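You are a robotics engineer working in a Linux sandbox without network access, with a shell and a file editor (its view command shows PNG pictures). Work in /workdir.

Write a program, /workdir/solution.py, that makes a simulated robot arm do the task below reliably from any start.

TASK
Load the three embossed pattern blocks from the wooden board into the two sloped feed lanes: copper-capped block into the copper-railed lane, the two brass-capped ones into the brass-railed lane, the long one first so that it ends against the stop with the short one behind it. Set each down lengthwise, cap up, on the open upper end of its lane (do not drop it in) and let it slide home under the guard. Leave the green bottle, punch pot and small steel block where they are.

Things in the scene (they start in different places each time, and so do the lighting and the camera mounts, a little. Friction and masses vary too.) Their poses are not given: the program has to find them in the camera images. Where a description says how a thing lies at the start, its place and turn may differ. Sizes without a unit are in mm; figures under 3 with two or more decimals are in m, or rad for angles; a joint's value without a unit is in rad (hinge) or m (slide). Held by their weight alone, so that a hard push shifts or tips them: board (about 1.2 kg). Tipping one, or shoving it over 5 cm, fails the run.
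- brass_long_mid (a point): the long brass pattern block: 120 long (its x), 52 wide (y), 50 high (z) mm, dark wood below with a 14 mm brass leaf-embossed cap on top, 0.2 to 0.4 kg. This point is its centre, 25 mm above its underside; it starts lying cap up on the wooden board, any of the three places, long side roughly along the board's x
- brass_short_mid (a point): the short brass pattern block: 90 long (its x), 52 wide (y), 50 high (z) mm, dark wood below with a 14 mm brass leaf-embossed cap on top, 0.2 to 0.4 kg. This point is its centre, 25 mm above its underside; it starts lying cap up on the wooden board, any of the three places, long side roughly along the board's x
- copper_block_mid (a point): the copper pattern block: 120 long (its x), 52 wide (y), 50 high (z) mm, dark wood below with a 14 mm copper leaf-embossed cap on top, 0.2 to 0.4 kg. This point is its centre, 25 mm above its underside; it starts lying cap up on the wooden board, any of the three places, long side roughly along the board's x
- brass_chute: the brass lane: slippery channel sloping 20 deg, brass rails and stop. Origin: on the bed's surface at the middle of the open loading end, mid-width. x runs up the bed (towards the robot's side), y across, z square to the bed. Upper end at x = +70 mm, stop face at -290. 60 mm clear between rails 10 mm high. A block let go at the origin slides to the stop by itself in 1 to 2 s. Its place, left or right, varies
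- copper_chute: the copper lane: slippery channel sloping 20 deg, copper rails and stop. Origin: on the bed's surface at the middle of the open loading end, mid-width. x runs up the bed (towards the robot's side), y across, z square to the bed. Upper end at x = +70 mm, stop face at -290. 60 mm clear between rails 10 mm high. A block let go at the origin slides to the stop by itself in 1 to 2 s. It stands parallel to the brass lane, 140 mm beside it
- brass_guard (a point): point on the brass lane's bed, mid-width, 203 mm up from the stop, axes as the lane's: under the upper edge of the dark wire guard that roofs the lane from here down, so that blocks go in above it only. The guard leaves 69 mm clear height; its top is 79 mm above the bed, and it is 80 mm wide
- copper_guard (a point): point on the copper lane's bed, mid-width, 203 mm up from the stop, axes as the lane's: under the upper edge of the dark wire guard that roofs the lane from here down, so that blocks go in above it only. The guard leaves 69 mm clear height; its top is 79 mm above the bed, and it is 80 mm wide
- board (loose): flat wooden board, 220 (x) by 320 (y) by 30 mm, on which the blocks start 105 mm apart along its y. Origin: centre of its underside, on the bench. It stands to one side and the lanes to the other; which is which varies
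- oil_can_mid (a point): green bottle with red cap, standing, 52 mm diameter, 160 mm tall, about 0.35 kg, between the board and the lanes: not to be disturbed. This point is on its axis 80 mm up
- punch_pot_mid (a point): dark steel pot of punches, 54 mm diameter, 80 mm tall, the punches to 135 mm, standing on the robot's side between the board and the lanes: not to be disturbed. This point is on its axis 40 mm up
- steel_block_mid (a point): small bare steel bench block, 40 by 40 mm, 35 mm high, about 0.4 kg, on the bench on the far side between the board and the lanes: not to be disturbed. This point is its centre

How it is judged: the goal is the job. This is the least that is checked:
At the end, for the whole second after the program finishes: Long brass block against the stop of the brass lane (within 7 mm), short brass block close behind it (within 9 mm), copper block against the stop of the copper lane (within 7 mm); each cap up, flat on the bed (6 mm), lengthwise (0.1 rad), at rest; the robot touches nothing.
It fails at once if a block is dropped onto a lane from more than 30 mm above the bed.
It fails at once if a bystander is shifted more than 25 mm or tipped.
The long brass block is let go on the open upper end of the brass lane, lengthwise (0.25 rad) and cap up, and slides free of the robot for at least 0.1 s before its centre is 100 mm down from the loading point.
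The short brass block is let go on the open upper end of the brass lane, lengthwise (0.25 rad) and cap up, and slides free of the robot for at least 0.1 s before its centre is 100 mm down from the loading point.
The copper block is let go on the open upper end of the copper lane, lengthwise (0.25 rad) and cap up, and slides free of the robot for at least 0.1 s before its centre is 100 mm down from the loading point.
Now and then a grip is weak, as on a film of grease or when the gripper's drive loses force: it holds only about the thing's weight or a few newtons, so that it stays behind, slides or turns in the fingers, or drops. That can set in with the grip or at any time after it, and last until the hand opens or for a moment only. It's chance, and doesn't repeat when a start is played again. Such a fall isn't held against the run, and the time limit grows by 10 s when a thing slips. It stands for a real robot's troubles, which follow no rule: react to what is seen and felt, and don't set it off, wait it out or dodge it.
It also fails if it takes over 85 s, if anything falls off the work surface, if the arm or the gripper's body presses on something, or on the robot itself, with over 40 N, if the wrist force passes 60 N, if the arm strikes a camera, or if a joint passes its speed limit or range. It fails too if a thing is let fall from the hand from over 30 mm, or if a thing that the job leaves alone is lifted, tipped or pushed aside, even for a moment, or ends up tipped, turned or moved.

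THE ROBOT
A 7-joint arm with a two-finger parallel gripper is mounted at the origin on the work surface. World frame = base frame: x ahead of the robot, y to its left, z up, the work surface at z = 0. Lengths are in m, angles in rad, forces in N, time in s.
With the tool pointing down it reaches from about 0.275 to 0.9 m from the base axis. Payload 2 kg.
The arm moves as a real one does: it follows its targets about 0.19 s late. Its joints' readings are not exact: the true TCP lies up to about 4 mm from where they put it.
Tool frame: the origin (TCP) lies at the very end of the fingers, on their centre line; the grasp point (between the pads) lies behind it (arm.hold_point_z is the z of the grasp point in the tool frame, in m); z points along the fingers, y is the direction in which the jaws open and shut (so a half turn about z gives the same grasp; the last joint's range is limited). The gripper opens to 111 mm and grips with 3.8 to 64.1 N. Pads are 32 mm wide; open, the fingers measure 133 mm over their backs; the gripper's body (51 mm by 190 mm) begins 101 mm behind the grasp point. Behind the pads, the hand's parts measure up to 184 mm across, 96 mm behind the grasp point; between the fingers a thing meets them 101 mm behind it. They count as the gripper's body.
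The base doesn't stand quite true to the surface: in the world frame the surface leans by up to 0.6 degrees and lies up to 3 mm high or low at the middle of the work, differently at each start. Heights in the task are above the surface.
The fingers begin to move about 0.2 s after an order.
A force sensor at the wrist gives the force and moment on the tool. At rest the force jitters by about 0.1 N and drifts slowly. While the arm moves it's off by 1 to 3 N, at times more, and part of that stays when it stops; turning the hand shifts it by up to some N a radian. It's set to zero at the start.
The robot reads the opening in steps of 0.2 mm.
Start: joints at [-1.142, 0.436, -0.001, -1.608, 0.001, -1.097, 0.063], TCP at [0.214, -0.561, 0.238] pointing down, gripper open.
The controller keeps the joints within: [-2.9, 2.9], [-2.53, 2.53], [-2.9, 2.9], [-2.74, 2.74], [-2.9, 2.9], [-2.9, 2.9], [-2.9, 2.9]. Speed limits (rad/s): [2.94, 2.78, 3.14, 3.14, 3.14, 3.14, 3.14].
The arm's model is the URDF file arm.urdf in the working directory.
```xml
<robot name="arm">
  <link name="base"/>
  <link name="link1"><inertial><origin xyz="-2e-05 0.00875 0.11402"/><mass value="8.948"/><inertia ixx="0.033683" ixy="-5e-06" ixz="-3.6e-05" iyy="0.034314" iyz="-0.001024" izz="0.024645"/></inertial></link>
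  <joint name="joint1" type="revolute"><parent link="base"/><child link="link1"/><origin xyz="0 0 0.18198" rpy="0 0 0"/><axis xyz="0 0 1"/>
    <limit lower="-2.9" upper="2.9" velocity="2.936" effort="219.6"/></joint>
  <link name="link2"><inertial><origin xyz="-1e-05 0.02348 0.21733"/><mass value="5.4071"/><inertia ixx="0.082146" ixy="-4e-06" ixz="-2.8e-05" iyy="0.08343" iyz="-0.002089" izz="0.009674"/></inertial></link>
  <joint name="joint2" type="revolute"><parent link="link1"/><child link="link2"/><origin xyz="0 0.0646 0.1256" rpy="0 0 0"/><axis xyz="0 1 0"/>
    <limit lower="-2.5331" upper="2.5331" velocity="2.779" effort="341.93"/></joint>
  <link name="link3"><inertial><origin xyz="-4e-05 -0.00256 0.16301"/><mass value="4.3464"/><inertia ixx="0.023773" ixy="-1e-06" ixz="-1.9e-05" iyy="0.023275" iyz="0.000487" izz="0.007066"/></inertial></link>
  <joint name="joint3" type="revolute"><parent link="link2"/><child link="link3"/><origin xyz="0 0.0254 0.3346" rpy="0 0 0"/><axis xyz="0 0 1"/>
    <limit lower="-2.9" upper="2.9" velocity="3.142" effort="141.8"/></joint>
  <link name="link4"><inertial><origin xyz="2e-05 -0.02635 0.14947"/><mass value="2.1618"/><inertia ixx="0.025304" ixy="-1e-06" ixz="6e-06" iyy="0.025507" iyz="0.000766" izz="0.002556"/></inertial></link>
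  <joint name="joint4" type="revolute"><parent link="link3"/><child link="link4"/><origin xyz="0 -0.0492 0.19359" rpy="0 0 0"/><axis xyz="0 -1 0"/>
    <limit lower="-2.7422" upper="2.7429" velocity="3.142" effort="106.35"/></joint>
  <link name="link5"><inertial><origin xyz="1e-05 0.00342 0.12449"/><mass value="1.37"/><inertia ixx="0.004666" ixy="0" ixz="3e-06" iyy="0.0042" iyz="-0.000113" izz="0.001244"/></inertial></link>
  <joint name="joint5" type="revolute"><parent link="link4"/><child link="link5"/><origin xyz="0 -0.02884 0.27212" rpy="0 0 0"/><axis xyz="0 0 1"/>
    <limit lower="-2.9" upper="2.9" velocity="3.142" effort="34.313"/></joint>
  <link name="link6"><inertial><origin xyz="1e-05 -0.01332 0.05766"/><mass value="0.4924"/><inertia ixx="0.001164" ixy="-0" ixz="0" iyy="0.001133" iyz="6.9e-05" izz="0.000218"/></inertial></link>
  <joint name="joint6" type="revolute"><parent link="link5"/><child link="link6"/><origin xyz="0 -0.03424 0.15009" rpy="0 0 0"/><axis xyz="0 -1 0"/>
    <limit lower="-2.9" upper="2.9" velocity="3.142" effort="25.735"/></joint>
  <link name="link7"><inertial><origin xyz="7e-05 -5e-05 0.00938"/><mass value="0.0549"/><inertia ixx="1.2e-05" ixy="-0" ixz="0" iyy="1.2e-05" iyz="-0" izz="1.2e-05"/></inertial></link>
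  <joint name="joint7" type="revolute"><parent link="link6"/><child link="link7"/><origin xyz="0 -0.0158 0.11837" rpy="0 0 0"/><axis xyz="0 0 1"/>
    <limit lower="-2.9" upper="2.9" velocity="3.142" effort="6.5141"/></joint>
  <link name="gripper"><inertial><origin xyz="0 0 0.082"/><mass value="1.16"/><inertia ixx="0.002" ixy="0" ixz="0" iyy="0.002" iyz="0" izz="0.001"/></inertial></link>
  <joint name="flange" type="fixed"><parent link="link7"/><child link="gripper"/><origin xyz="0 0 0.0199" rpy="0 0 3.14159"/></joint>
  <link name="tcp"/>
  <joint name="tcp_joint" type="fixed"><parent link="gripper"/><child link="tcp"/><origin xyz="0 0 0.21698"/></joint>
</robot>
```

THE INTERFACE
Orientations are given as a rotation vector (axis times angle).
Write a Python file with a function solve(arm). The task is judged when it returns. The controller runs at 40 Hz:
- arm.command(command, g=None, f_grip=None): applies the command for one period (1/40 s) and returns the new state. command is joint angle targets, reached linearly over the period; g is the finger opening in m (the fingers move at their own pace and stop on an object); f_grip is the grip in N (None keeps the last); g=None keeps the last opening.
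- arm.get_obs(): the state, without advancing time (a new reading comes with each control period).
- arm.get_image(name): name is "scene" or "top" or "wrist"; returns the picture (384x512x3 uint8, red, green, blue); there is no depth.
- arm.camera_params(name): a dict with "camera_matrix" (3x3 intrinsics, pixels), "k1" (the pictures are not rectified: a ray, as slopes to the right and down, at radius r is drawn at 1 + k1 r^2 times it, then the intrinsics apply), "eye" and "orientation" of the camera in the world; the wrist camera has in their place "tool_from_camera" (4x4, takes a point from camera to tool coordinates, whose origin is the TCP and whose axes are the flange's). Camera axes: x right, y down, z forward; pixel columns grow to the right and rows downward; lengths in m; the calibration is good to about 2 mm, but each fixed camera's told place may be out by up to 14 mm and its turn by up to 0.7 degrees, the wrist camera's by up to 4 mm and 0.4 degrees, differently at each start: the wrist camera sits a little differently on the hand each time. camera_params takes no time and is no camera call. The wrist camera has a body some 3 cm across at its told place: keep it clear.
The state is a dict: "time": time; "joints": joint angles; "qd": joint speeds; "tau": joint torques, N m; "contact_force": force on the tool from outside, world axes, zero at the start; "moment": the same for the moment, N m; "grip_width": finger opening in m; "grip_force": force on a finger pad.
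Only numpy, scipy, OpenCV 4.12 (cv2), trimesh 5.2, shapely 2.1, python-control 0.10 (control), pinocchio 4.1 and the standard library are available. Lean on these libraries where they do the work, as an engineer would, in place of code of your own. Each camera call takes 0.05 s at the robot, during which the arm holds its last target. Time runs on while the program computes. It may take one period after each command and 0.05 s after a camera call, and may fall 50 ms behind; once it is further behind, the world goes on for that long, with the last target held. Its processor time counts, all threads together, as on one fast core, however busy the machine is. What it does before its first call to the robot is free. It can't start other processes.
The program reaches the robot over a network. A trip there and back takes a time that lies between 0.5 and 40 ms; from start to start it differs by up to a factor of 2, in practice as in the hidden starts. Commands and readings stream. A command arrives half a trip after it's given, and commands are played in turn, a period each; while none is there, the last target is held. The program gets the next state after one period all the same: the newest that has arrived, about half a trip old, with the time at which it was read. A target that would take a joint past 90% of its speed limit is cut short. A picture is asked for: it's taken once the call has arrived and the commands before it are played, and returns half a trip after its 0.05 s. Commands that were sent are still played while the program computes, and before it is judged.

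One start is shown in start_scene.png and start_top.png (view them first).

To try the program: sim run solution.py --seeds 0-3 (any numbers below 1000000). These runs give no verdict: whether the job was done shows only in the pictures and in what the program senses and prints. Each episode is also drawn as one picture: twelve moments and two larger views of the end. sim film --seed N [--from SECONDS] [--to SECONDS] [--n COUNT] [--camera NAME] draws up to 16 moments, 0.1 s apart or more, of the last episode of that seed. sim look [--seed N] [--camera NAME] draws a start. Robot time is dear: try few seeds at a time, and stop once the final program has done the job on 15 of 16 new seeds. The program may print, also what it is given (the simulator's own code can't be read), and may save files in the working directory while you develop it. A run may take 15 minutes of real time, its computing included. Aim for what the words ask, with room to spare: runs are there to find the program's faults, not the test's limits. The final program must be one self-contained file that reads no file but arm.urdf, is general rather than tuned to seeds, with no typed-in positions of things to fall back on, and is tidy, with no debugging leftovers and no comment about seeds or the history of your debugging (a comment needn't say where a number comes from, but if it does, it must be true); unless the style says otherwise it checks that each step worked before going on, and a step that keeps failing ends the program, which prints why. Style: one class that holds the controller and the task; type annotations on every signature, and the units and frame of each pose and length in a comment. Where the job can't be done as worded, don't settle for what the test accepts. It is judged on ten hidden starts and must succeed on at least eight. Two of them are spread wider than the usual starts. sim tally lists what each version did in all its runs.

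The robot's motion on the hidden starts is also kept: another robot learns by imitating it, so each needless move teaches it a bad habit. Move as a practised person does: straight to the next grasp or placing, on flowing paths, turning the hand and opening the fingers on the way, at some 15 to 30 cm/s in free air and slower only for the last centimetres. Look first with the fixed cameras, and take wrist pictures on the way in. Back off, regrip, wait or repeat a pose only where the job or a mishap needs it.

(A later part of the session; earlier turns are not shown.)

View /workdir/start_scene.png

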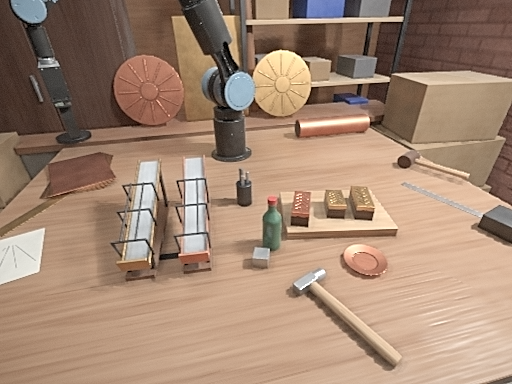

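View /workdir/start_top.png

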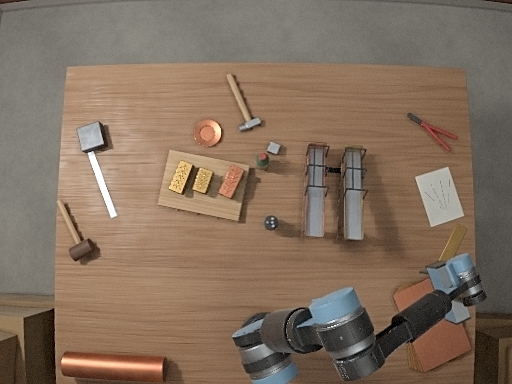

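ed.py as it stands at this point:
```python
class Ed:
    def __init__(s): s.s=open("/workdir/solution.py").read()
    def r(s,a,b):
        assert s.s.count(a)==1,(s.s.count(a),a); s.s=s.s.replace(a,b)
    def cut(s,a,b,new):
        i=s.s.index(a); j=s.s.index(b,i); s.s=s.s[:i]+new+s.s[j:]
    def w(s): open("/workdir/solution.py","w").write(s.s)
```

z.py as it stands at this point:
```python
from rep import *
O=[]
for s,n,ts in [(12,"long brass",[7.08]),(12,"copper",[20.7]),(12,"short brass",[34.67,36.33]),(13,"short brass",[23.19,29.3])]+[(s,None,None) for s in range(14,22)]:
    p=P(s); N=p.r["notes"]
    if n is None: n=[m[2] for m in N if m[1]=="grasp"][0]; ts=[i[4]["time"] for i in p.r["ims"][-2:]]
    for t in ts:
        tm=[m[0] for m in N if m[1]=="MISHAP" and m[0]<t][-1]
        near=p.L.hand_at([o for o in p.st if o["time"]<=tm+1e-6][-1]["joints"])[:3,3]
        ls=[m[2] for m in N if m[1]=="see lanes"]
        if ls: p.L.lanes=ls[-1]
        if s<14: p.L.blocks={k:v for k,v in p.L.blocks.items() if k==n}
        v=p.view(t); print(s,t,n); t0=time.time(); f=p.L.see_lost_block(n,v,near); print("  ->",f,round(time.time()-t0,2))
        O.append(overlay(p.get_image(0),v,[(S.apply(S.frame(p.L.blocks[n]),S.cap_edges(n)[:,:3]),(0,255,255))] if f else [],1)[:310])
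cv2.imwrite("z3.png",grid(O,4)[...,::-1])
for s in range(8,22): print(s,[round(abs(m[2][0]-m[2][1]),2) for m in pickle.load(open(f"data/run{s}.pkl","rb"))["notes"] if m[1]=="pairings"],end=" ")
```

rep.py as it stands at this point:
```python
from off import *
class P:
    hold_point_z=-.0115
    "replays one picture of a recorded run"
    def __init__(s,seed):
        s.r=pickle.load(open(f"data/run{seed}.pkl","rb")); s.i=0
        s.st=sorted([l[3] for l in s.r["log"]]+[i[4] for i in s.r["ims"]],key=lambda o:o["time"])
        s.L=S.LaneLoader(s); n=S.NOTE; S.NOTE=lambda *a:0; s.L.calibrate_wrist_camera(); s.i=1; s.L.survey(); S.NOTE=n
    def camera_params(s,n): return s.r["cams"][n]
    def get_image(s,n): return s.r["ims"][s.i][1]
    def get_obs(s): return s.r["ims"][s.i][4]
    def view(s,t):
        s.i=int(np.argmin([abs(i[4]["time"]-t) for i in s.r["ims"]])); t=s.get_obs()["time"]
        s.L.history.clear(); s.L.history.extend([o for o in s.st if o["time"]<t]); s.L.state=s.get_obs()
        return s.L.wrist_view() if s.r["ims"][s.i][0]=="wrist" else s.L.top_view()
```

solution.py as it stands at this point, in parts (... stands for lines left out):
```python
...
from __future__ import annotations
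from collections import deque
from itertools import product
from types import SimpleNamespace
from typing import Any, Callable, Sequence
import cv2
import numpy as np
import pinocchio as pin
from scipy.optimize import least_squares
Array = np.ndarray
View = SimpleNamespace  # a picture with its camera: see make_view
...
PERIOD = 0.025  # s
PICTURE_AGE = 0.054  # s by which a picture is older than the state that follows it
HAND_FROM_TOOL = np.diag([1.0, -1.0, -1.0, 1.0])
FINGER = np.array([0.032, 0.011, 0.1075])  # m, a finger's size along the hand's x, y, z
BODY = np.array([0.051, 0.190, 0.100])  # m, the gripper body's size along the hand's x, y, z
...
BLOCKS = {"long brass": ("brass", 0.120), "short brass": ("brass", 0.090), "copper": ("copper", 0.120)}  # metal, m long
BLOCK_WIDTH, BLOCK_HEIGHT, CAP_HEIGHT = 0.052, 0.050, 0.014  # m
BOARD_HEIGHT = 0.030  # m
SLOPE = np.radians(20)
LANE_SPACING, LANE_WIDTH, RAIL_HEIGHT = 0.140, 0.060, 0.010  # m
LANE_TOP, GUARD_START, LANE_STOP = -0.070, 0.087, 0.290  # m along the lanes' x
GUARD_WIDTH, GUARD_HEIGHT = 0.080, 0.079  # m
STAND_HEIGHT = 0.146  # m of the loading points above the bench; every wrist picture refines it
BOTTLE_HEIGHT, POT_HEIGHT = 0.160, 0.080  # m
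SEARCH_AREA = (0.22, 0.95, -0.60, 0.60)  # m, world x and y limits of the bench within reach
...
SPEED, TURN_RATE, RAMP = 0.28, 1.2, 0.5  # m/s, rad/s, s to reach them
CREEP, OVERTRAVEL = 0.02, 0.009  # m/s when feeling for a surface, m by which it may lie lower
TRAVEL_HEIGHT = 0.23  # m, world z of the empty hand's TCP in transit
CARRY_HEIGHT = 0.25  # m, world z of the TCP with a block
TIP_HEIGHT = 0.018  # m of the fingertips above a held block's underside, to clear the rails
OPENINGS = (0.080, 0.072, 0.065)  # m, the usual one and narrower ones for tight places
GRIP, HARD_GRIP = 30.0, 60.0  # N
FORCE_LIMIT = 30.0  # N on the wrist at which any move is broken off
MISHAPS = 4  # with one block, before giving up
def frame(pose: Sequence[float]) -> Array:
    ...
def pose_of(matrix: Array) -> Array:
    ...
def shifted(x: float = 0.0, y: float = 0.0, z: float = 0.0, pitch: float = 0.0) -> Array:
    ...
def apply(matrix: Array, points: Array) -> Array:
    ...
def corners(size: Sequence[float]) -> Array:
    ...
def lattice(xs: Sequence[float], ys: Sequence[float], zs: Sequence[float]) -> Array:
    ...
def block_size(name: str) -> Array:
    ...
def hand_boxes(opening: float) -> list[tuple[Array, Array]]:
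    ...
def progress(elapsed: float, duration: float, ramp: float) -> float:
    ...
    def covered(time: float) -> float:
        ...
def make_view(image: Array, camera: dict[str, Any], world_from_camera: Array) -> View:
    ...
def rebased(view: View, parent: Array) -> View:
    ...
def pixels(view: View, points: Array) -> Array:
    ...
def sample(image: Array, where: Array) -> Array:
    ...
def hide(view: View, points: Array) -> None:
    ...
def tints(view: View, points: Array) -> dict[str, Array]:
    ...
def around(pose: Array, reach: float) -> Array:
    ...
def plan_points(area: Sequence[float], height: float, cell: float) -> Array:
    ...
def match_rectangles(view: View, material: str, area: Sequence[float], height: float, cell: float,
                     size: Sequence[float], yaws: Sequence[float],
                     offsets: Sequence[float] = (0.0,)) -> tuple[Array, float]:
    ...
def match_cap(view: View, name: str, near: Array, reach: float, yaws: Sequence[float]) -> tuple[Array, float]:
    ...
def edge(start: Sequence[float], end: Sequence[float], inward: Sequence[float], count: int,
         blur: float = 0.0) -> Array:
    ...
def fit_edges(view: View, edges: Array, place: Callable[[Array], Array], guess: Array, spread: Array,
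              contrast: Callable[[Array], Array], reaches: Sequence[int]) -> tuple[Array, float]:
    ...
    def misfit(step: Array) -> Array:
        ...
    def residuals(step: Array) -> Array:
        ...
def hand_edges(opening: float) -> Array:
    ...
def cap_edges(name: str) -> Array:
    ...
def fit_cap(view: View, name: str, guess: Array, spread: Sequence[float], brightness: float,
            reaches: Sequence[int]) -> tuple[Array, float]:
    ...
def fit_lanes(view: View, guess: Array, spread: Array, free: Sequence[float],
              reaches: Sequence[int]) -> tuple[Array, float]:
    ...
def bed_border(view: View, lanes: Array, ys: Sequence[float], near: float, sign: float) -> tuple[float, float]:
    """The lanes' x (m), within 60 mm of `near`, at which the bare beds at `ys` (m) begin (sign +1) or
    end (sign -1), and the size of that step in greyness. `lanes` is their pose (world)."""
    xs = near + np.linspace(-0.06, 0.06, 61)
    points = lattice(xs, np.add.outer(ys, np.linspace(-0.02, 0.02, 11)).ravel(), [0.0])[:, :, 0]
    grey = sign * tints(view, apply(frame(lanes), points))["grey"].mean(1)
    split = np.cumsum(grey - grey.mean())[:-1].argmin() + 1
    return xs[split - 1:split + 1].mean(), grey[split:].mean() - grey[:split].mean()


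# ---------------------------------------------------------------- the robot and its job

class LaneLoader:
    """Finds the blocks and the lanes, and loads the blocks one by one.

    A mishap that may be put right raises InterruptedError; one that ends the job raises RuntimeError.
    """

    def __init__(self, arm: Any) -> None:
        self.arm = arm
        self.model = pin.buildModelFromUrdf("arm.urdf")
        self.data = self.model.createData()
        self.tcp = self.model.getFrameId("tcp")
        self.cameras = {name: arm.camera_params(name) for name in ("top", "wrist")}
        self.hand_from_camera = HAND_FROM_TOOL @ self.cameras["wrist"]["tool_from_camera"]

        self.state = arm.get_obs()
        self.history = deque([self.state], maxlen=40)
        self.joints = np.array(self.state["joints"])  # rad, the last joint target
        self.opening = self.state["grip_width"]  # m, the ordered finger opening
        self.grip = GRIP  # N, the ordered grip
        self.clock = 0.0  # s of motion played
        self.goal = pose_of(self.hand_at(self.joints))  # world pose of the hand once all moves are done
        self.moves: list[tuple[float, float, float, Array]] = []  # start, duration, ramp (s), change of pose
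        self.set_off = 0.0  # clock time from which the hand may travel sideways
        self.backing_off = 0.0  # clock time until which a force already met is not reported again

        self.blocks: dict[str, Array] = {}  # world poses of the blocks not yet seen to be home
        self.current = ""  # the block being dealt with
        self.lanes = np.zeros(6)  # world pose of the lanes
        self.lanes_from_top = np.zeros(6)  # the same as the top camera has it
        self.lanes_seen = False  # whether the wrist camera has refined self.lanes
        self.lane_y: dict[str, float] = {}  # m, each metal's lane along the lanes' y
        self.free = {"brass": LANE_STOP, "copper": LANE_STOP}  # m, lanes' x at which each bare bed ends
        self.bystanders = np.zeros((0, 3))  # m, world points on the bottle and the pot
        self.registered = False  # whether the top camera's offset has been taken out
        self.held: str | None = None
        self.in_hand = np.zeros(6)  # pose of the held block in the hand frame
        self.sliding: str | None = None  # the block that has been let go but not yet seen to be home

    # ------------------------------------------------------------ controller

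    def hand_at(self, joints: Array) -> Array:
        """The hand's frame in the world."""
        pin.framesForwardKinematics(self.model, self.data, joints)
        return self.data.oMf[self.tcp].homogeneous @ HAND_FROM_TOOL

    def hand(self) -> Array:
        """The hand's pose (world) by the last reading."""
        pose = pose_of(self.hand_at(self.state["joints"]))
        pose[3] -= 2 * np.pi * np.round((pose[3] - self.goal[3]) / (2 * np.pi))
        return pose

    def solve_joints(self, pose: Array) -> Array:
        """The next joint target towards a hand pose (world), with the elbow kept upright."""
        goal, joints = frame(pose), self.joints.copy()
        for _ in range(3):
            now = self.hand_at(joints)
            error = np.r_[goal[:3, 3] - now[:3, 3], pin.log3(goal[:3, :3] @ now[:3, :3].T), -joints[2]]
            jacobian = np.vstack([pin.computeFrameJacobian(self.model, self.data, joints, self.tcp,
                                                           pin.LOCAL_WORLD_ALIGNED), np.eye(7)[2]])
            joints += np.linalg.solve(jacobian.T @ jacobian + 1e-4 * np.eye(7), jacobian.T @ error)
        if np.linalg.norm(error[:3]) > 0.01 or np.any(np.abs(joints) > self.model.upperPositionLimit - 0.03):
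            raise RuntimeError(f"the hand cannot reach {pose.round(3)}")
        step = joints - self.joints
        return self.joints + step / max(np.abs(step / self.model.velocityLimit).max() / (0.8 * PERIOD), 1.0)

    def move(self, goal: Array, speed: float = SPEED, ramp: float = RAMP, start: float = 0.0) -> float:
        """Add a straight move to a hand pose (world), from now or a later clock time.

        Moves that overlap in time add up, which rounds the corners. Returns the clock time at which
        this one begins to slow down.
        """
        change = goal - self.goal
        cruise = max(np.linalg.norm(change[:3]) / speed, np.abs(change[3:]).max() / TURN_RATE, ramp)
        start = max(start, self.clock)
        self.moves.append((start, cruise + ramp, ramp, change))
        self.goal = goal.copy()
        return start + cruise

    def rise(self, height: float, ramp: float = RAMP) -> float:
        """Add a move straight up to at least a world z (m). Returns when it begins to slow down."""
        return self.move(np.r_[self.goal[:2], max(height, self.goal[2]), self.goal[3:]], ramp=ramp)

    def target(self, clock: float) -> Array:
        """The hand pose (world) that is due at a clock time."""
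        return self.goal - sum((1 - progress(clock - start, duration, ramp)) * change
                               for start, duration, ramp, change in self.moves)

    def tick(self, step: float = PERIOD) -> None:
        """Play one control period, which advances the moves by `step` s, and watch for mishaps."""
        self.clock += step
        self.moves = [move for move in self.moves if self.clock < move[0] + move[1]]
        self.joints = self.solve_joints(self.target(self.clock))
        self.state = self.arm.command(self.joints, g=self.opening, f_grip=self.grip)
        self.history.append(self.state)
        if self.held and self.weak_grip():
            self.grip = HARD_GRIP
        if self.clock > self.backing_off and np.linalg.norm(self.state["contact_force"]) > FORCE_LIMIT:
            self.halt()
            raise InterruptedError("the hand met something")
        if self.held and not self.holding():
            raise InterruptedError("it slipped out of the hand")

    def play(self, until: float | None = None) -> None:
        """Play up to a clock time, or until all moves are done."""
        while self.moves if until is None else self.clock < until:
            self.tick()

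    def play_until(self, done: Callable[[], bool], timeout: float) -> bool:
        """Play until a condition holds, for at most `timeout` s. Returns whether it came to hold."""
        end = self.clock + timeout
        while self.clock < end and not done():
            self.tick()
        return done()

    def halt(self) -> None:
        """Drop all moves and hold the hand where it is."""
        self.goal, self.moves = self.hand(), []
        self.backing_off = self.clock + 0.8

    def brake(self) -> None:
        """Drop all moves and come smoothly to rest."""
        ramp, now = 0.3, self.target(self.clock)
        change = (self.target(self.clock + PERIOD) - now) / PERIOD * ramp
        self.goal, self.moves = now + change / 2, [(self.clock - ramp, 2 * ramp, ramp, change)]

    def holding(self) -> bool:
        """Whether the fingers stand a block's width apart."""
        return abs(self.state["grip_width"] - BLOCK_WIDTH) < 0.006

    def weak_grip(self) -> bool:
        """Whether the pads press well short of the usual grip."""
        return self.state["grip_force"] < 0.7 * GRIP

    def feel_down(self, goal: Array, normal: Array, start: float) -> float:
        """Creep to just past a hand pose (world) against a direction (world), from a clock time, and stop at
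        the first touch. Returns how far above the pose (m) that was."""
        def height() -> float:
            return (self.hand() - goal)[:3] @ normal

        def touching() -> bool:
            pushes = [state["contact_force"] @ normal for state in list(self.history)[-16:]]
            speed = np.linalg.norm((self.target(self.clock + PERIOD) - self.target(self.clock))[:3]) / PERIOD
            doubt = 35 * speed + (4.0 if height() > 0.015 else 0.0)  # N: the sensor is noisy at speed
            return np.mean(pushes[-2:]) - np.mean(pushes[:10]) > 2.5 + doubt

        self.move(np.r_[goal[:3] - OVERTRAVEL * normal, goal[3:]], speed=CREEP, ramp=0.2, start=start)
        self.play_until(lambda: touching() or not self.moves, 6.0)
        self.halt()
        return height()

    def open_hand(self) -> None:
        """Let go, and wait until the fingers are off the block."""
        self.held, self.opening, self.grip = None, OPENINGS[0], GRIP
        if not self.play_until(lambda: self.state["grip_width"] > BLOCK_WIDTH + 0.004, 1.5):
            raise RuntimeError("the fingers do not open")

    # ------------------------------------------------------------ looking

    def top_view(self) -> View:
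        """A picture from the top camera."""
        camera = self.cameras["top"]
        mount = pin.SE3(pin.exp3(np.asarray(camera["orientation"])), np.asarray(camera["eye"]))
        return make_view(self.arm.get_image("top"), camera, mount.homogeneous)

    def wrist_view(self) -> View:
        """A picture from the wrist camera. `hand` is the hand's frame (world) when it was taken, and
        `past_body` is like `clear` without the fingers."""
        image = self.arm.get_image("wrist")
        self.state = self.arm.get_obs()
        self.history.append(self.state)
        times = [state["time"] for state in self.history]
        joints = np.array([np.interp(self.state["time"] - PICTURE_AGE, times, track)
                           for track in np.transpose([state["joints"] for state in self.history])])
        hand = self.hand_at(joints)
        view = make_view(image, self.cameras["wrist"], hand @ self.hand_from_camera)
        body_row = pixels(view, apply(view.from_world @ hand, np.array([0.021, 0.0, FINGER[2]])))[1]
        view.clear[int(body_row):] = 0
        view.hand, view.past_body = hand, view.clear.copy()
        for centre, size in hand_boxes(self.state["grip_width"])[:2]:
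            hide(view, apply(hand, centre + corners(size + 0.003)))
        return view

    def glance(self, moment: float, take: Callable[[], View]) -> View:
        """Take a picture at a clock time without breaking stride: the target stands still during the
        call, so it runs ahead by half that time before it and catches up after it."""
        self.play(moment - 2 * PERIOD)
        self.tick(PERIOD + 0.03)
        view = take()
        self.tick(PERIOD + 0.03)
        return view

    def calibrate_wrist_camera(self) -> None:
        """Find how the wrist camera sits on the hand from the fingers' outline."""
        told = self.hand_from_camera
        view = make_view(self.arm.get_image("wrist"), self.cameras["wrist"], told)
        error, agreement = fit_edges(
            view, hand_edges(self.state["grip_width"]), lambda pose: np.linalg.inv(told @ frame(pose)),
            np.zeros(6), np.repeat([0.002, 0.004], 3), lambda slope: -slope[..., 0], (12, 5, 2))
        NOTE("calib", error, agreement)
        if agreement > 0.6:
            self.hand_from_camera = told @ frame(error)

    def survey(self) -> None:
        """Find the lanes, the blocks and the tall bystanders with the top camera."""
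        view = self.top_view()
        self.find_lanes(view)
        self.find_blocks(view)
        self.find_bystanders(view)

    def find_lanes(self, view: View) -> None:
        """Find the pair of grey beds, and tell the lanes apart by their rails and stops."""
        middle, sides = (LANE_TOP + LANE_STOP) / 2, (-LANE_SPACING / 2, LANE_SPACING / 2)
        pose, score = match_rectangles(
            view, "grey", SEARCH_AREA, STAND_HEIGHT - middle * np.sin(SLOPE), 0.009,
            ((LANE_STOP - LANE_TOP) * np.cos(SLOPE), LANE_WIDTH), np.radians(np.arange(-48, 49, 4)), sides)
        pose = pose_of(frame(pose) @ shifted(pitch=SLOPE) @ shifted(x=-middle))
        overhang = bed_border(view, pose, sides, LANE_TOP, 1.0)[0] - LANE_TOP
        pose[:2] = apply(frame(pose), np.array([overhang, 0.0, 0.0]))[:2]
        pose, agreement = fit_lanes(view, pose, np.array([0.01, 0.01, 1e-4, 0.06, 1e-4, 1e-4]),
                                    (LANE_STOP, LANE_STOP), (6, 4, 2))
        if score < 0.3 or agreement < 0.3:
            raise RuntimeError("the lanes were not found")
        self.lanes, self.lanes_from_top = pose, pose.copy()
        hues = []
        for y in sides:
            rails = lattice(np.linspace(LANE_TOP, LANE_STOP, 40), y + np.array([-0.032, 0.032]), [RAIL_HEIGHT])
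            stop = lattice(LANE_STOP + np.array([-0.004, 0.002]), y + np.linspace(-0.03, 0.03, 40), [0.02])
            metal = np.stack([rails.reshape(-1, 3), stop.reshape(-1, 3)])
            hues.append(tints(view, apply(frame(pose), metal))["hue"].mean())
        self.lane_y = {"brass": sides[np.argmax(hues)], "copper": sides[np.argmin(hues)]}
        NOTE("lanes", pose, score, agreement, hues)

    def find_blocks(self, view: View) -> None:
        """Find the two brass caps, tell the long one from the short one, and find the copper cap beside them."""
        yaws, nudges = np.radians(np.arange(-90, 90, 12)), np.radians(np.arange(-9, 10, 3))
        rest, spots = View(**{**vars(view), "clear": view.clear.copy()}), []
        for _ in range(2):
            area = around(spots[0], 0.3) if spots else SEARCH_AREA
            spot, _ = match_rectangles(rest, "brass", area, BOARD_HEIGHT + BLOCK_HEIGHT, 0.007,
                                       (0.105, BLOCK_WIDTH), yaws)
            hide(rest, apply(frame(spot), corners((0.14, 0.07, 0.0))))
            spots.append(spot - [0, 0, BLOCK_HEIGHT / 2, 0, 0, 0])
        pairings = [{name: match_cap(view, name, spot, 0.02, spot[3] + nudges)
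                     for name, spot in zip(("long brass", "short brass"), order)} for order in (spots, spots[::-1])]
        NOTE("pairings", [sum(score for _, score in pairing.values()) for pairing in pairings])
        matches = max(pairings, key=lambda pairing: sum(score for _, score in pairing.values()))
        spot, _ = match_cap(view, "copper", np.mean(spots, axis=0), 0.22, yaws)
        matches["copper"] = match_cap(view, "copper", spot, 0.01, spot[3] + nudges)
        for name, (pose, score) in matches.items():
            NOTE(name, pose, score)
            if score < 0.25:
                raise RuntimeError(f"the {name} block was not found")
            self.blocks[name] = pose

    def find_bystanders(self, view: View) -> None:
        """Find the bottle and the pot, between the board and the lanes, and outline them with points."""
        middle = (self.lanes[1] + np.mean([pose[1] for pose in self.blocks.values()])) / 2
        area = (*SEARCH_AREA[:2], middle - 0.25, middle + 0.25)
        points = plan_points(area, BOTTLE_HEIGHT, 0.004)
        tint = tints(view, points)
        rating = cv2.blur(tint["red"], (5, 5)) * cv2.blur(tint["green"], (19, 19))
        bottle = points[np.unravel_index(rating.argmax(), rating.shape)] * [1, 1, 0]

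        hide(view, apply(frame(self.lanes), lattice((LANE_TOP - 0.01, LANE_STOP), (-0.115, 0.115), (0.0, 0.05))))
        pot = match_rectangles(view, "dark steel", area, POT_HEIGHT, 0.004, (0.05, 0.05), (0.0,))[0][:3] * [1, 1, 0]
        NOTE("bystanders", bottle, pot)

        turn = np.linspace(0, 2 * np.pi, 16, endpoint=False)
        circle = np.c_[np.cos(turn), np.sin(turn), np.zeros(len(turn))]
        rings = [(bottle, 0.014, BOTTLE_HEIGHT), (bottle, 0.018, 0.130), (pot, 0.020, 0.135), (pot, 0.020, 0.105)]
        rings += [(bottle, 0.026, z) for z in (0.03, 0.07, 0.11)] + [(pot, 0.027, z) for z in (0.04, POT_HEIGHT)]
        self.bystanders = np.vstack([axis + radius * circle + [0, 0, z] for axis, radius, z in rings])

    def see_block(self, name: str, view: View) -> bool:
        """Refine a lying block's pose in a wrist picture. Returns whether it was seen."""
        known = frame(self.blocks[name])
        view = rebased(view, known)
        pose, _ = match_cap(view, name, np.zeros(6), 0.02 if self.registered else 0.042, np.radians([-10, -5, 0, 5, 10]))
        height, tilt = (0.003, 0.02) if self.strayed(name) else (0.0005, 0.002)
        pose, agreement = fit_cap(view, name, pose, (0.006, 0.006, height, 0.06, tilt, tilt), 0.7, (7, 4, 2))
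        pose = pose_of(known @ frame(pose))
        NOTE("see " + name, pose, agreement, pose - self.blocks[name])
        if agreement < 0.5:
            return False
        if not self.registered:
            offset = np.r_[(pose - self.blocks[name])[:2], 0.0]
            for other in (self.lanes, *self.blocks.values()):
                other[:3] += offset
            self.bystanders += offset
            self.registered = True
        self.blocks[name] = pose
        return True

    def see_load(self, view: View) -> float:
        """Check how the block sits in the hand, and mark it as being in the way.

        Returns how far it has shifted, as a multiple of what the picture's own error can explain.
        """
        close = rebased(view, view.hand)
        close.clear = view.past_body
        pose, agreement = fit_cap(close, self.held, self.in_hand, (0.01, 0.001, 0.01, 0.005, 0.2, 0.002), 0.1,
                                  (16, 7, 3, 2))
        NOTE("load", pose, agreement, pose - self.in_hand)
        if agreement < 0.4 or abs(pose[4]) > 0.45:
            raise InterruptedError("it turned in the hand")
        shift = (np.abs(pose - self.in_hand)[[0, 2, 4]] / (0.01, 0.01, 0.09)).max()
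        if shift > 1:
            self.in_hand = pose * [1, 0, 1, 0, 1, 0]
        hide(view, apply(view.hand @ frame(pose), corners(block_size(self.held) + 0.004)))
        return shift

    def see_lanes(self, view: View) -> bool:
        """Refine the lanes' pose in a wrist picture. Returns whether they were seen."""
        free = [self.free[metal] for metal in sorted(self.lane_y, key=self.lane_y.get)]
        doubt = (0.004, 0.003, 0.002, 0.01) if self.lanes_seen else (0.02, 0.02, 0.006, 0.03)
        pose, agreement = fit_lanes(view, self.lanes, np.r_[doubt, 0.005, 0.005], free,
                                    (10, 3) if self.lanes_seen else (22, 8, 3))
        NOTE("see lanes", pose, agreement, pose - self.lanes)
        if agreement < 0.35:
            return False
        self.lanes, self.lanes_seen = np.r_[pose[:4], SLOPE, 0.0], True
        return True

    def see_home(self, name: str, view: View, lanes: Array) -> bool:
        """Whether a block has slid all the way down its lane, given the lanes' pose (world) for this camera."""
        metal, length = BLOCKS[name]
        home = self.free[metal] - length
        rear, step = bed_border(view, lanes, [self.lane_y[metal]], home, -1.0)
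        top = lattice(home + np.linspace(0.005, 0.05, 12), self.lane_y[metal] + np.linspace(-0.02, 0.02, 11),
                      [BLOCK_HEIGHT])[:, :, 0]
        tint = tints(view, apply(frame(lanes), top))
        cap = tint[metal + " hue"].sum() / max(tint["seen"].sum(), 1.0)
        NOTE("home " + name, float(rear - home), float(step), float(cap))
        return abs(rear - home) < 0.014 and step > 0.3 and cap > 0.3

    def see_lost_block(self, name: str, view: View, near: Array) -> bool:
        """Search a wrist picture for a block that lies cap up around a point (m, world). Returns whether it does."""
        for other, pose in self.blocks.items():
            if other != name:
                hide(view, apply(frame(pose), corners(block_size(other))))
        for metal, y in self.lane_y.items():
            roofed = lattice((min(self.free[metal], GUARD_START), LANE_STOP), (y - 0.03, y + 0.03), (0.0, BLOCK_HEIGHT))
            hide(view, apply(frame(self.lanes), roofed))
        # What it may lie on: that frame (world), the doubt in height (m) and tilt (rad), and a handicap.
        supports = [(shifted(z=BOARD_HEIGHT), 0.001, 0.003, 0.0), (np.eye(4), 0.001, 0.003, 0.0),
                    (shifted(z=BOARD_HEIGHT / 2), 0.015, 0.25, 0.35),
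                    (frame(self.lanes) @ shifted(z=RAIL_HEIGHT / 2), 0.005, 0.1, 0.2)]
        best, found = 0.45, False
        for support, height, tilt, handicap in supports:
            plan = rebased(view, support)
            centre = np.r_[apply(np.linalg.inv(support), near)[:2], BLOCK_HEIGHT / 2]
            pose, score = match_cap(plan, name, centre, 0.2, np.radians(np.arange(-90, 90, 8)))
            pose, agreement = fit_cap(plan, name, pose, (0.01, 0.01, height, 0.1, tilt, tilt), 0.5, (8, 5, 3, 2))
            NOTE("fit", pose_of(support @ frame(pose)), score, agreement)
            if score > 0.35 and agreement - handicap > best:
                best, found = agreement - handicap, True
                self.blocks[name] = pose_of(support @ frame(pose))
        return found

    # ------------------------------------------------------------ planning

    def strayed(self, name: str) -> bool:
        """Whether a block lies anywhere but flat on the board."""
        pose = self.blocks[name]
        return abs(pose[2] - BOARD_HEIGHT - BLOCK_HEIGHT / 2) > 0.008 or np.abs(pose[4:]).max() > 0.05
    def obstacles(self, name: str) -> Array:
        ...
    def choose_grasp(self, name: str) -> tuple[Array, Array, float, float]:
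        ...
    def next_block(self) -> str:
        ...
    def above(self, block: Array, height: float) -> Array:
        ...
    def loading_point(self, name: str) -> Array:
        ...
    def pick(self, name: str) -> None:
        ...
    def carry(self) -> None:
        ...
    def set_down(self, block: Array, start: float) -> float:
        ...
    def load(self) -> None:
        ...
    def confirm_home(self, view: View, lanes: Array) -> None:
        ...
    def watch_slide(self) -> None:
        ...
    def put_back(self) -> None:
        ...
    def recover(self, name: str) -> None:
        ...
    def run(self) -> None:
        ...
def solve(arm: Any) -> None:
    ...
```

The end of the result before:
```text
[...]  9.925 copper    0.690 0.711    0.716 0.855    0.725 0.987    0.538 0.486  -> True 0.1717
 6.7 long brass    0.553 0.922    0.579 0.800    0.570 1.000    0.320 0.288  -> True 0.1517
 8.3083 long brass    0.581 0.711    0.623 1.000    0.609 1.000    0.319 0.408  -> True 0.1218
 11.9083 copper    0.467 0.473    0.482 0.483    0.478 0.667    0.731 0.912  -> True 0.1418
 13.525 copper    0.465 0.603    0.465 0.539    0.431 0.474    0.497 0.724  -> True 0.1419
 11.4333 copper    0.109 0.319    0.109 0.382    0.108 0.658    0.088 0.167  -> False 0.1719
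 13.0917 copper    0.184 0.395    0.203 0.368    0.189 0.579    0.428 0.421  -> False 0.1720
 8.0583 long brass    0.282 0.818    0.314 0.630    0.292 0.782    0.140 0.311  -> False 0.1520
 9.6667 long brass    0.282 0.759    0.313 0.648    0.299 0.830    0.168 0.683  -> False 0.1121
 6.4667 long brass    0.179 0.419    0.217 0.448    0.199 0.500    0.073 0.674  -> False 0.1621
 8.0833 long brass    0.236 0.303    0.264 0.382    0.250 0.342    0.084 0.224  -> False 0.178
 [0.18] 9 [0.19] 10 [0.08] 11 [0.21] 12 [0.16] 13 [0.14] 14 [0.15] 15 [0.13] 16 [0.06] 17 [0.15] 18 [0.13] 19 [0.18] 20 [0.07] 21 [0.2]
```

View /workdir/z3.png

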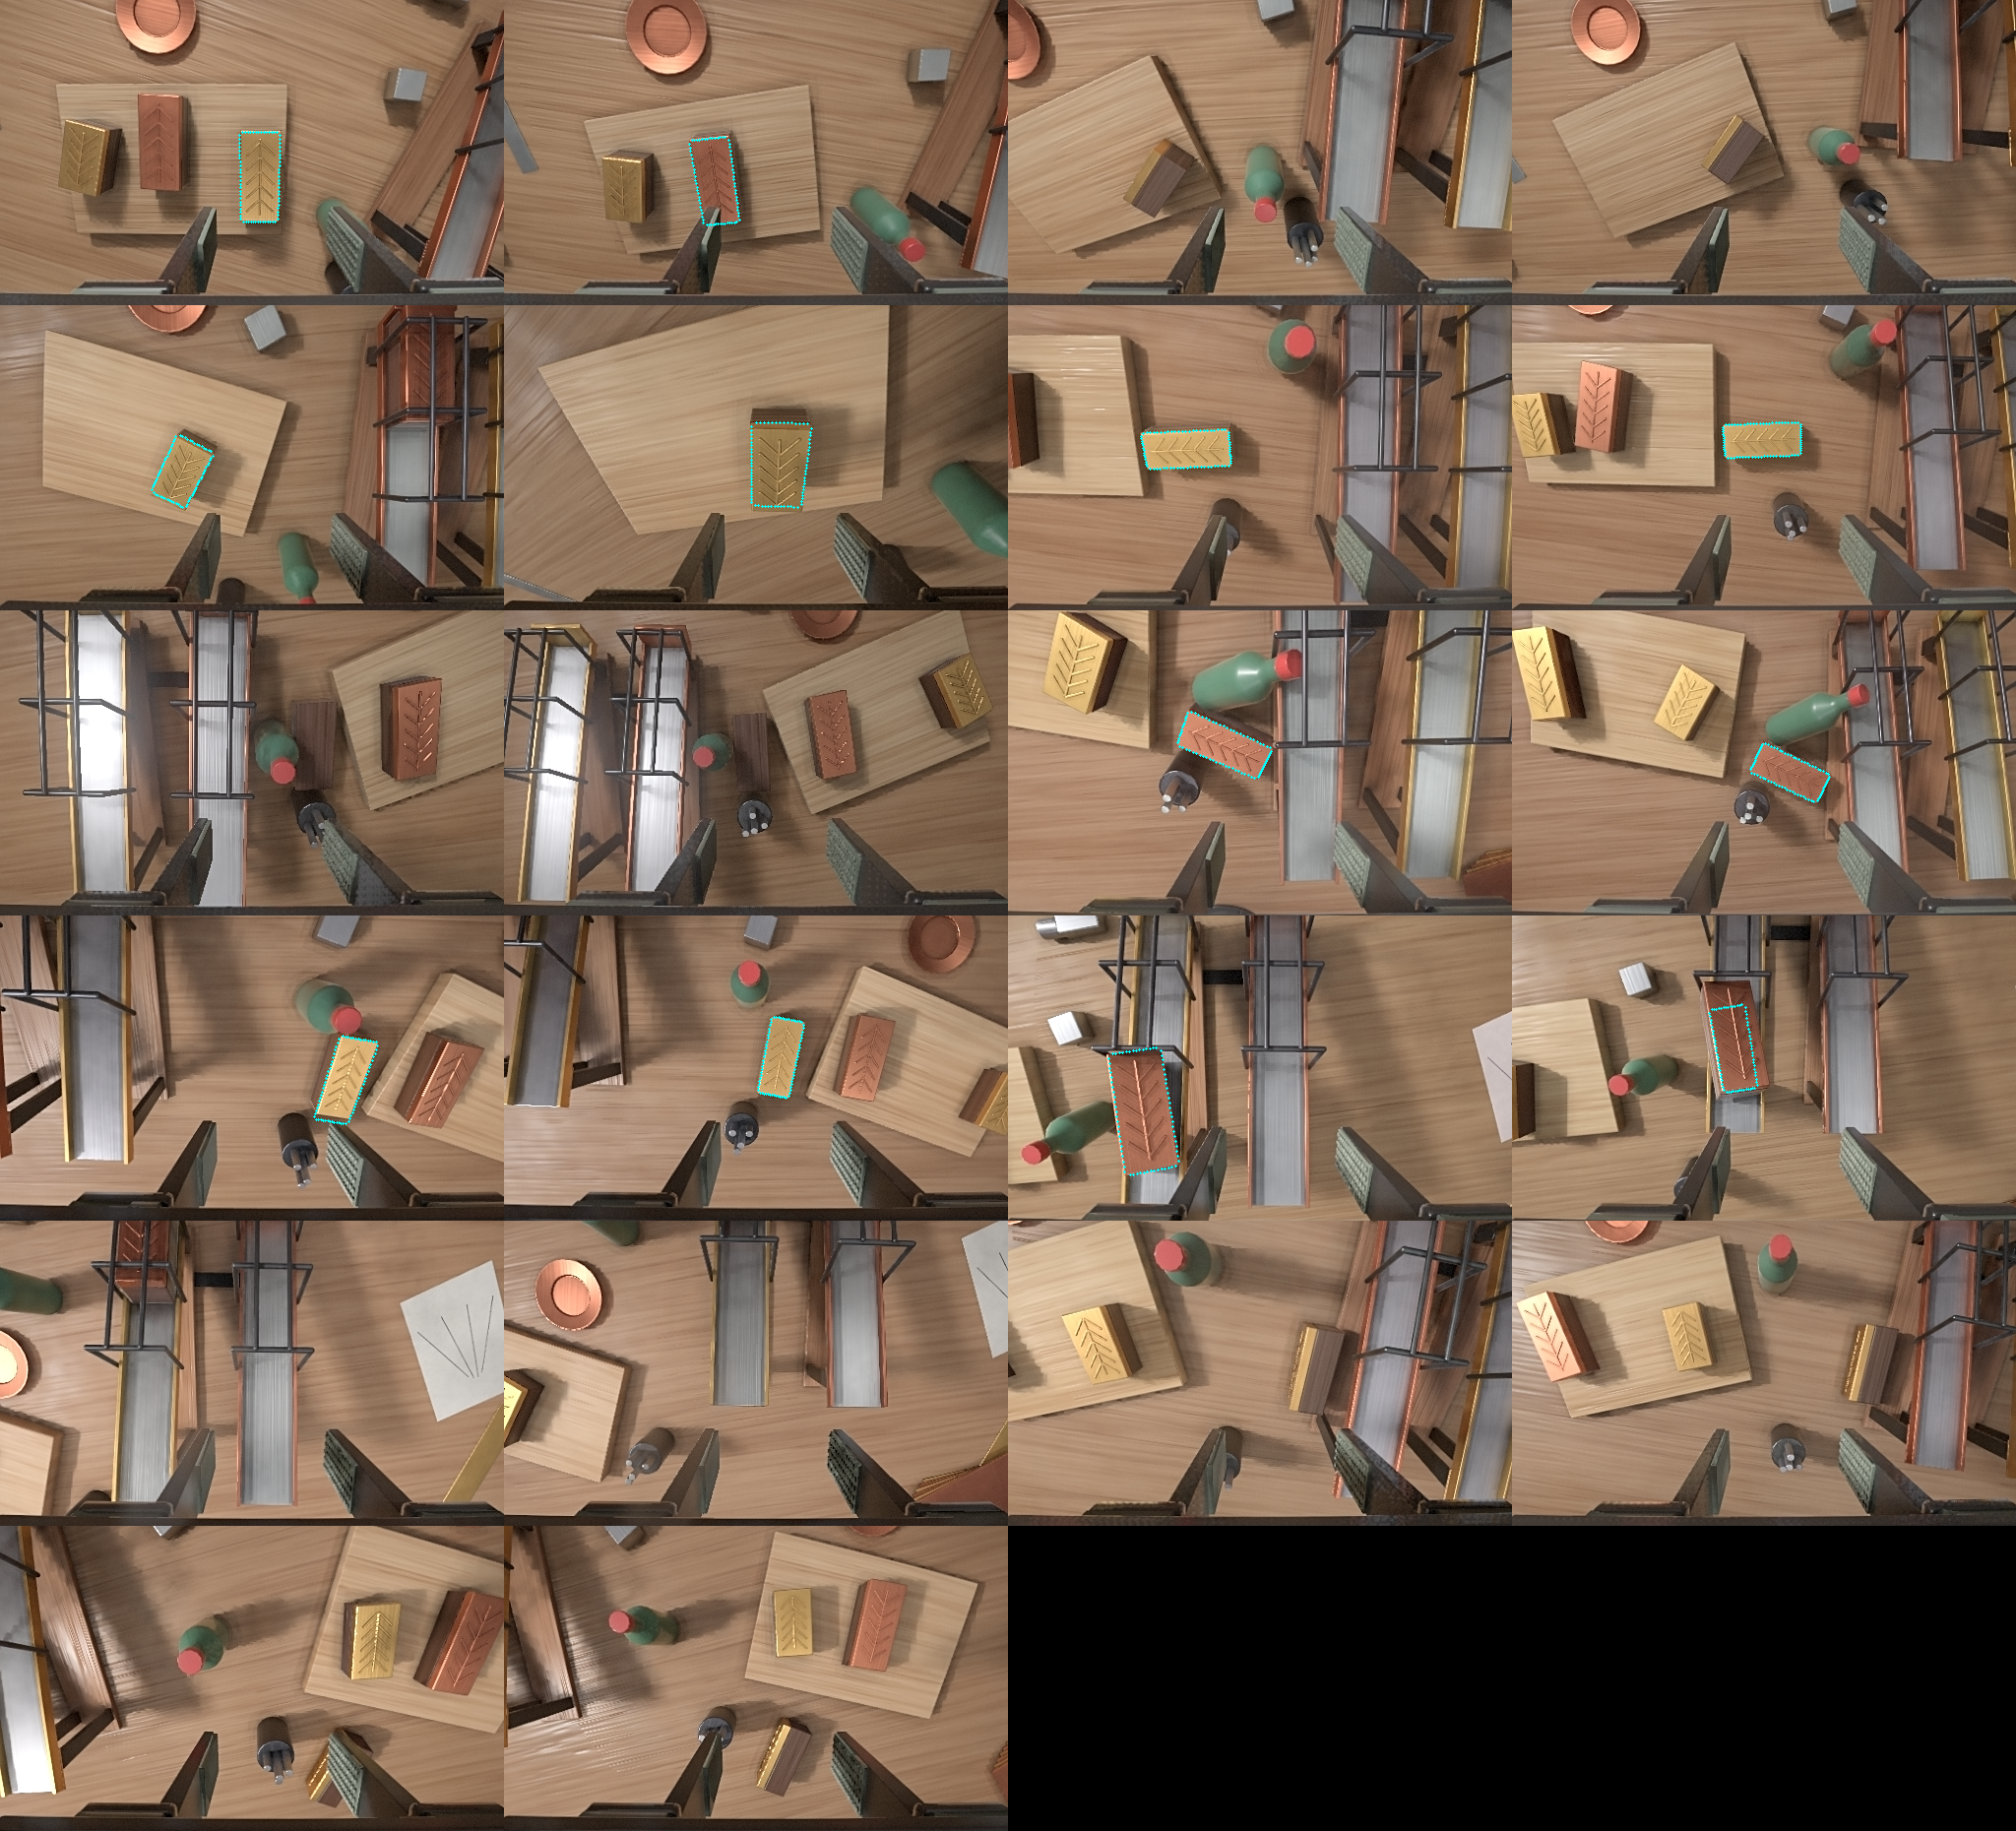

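```bash
cd /workdir; python3 - <<'E'
from ed import *; e=Ed()
e.cut('''        # What it may lie on''','''    # ------------------------------------------------------------ planning''','''
        def fit_on(support: Array, height: float, tilt: float) -> tuple[Array, float]:
            """The pose (world) and its rating, on a frame (world), with a doubt in height (m) and tilt (rad)."""
            plan = rebased(view, support)
            centre = np.r_[apply(np.linalg.inv(support), near)[:2], BLOCK_HEIGHT / 2]
            pose, score = match_cap(plan, name, centre, 0.2, np.radians(np.arange(-90, 90, 8)))
            pose, agreement = fit_cap(plan, name, pose, (0.01, 0.01, height, 0.1, tilt, tilt), 0.5, (8, 5, 3, 2))
            NOTE("fit", pose_of(support @ frame(pose)), score, agreement)
            return pose_of(support @ frame(pose)), agreement * (score > 0.37)

        halfway = shifted(z=BOARD_HEIGHT / 2)
        on_board = fit_on(halfway, 0.03, 0.003)[0][2] > (BOARD_HEIGHT + BLOCK_HEIGHT) / 2
        flat = fit_on(shifted(z=BOARD_HEIGHT * on_board), 0.001, 0.003)
        on_lane = fit_on(frame(self.lanes) @ shifted(z=RAIL_HEIGHT / 2), 0.005, 0.1)
        pose, rating = max(flat, on_lane, key=lambda fit: fit[1])
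        if rating < 0.65:
            pose, rating = fit_on(halfway, 0.015, 0.25)  # it leans on something
        if rating >= 0.65:
            self.blocks[name] = pose
        return rating >= 0.65

''')
e.w()
E
python3 z.py | sed 's/fit \[[^,]*,[^,]*,\([^,]*\),.*\]/\1/' | tr -d '\n' | sed 's/-> \([A-Za-z]* 0\.[0-9]\)/-> \1\n/g' | cut -c1-200
cat > z2.py <<'E'
from rep import *
for s in list(range(2,18))+[20,21]:
    p=P(s); out=[]
    for nm in("long brass","short brass"):
        ns=[m for m in p.r["notes"] if m[1]=="see "+nm and m[3]>0]
        if len(ns)<2: continue
        m=ns[1]; v=S.rebased(p.view(m[0]),S.frame(m[2]))
        a,b=[S.match_cap(v,k,np.zeros(6),.02,(0,))[1] for k in("long brass","short brass")]; out.append(round(a-b,2))
    print(s,out,end="; ")
E
python3 z2.py
```

```text
12 7.08 long brass    52.8 0.489 0.855    53.9 0.502 0.961    186.5 0.221 0.355  -> True 0.1
612 20.7 copper    55.5 0.691 0.951    55.0 0.669 0.918    155.0 0.402 0.403  -> True 0.1
512 34.67 short brass    35.6 0.329 0.421    25.2 0.345 0.500    182.3 0.115 0.446    46.3 0.329 0.566  -> False 0.2
12 36.33 short brass    48.2 0.182 0.434    55.2 0.169 0.342    210.5 0.072 0.211    40.7 0.182 0.329  -> False 0.1
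413 23.19 short brass    72.5 0.593 0.632    55.0 0.601 0.816    130.7 0.387 0.711  -> True 0.0
913 29.3 short brass    54.4 0.606 0.855    54.1 0.639 0.763    132.1 0.272 0.000  -> True 0.1
214 8.0333 long brass    54.4 0.644 0.500    54.9 0.638 0.579    136.6 0.402 0.421    46.4 0.644 0.934  -> True 0.1
614 9.65 long brass    24.7 0.642 1.000    24.9 0.629 1.000    144.0 0.468 0.671  -> True 0.1
115 7.025 long brass    54.6 0.209 0.319    55.3 0.196 0.276    125.3 0.133 0.339    57.8 0.209 0.288  -> False 0.1
915 8.6417 long brass    30.3 0.049 0.324    25.0 0.051 0.246    82.0 0.038 0.485    36.2 0.049 0.417  -> False 0.2
16 8.3083 copper    28.2 0.672 0.961    26.0 0.691 0.934    139.6 0.367 0.303  -> True 0.1
316 9.925 copper    29.5 0.725 0.961    25.7 0.716 0.855    154.1 0.538 0.486  -> True 0.1
217 6.7 long brass    33.2 0.570 1.000    25.7 0.579 0.800    158.1 0.320 0.288  -> True 0.1
217 8.3083 long brass    27.2 0.609 0.987    25.5 0.623 1.000    173.0 0.319 0.408  -> True 0.1
218 11.9083 copper    31.1 0.478 0.492    25.0 0.482 0.483    167.1 0.731 0.912  -> True 0.1
318 13.525 copper    38.3 0.431 0.474    24.8 0.465 0.539    160.9 0.497 0.724  -> True 0.1
319 11.4333 copper    -59.4 0.108 0.592    24.7 0.109 0.382    174.2 0.088 0.167    42.6 0.108 0.658  -> False 0.1
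819 13.0917 copper    -17.5 0.189 0.487    24.8 0.203 0.368    166.6 0.428 0.421    49.1 0.189 0.579  -> False 0.1
920 8.0583 long brass    33.2 0.292 0.782    25.0 0.314 0.630    170.7 0.140 0.311    32.3 0.292 0.782  -> False 0.1
720 9.6667 long brass    3.1 0.299 0.800    25.0 0.313 0.648    164.8 0.168 0.683    39.1 0.299 0.830  -> False 0.1
521 6.4667 long brass    40.5 0.199 0.441    55.0 0.179 0.419    160.6 0.073 0.674    31.9 0.199 0.500  -> False 0.1
921 8.0833 long brass    24.5 0.250 0.368    24.8 0.264 0.382    219.4 0.084 0.224    40.7 0.250 0.342  -> False 0.1
68 [0.18] 9 [0.19] 10 [0.08] 11 [0.21] 12 [0.16] 13 [0.14] 14 [0.15] 15 [0.13] 16 [0.06] 17 [0.15] 18 [0.13] 19 [0.18] 20 [0.07] 21 [0.2] 
2 [0.09, -0.16]; 3 [0.11, -0.17]; 4 [0.11, -0.16]; 5 [0.09, -0.2]; 6 [0.11, -0.17]; 7 [0.12, -0.19]; 8 [0.09, -0.18]; 9 [0.1, -0.17]; 10 [0.1, -0.15]; 11 [0.09, -0.15]; 12 [0.04, -0.14]; 13 [0.08, -0.16]; 14 [0.1]; 15 [0.07]; 16 []; 17 [0.08]; 20 [0.08]; 21 [0.1];
```

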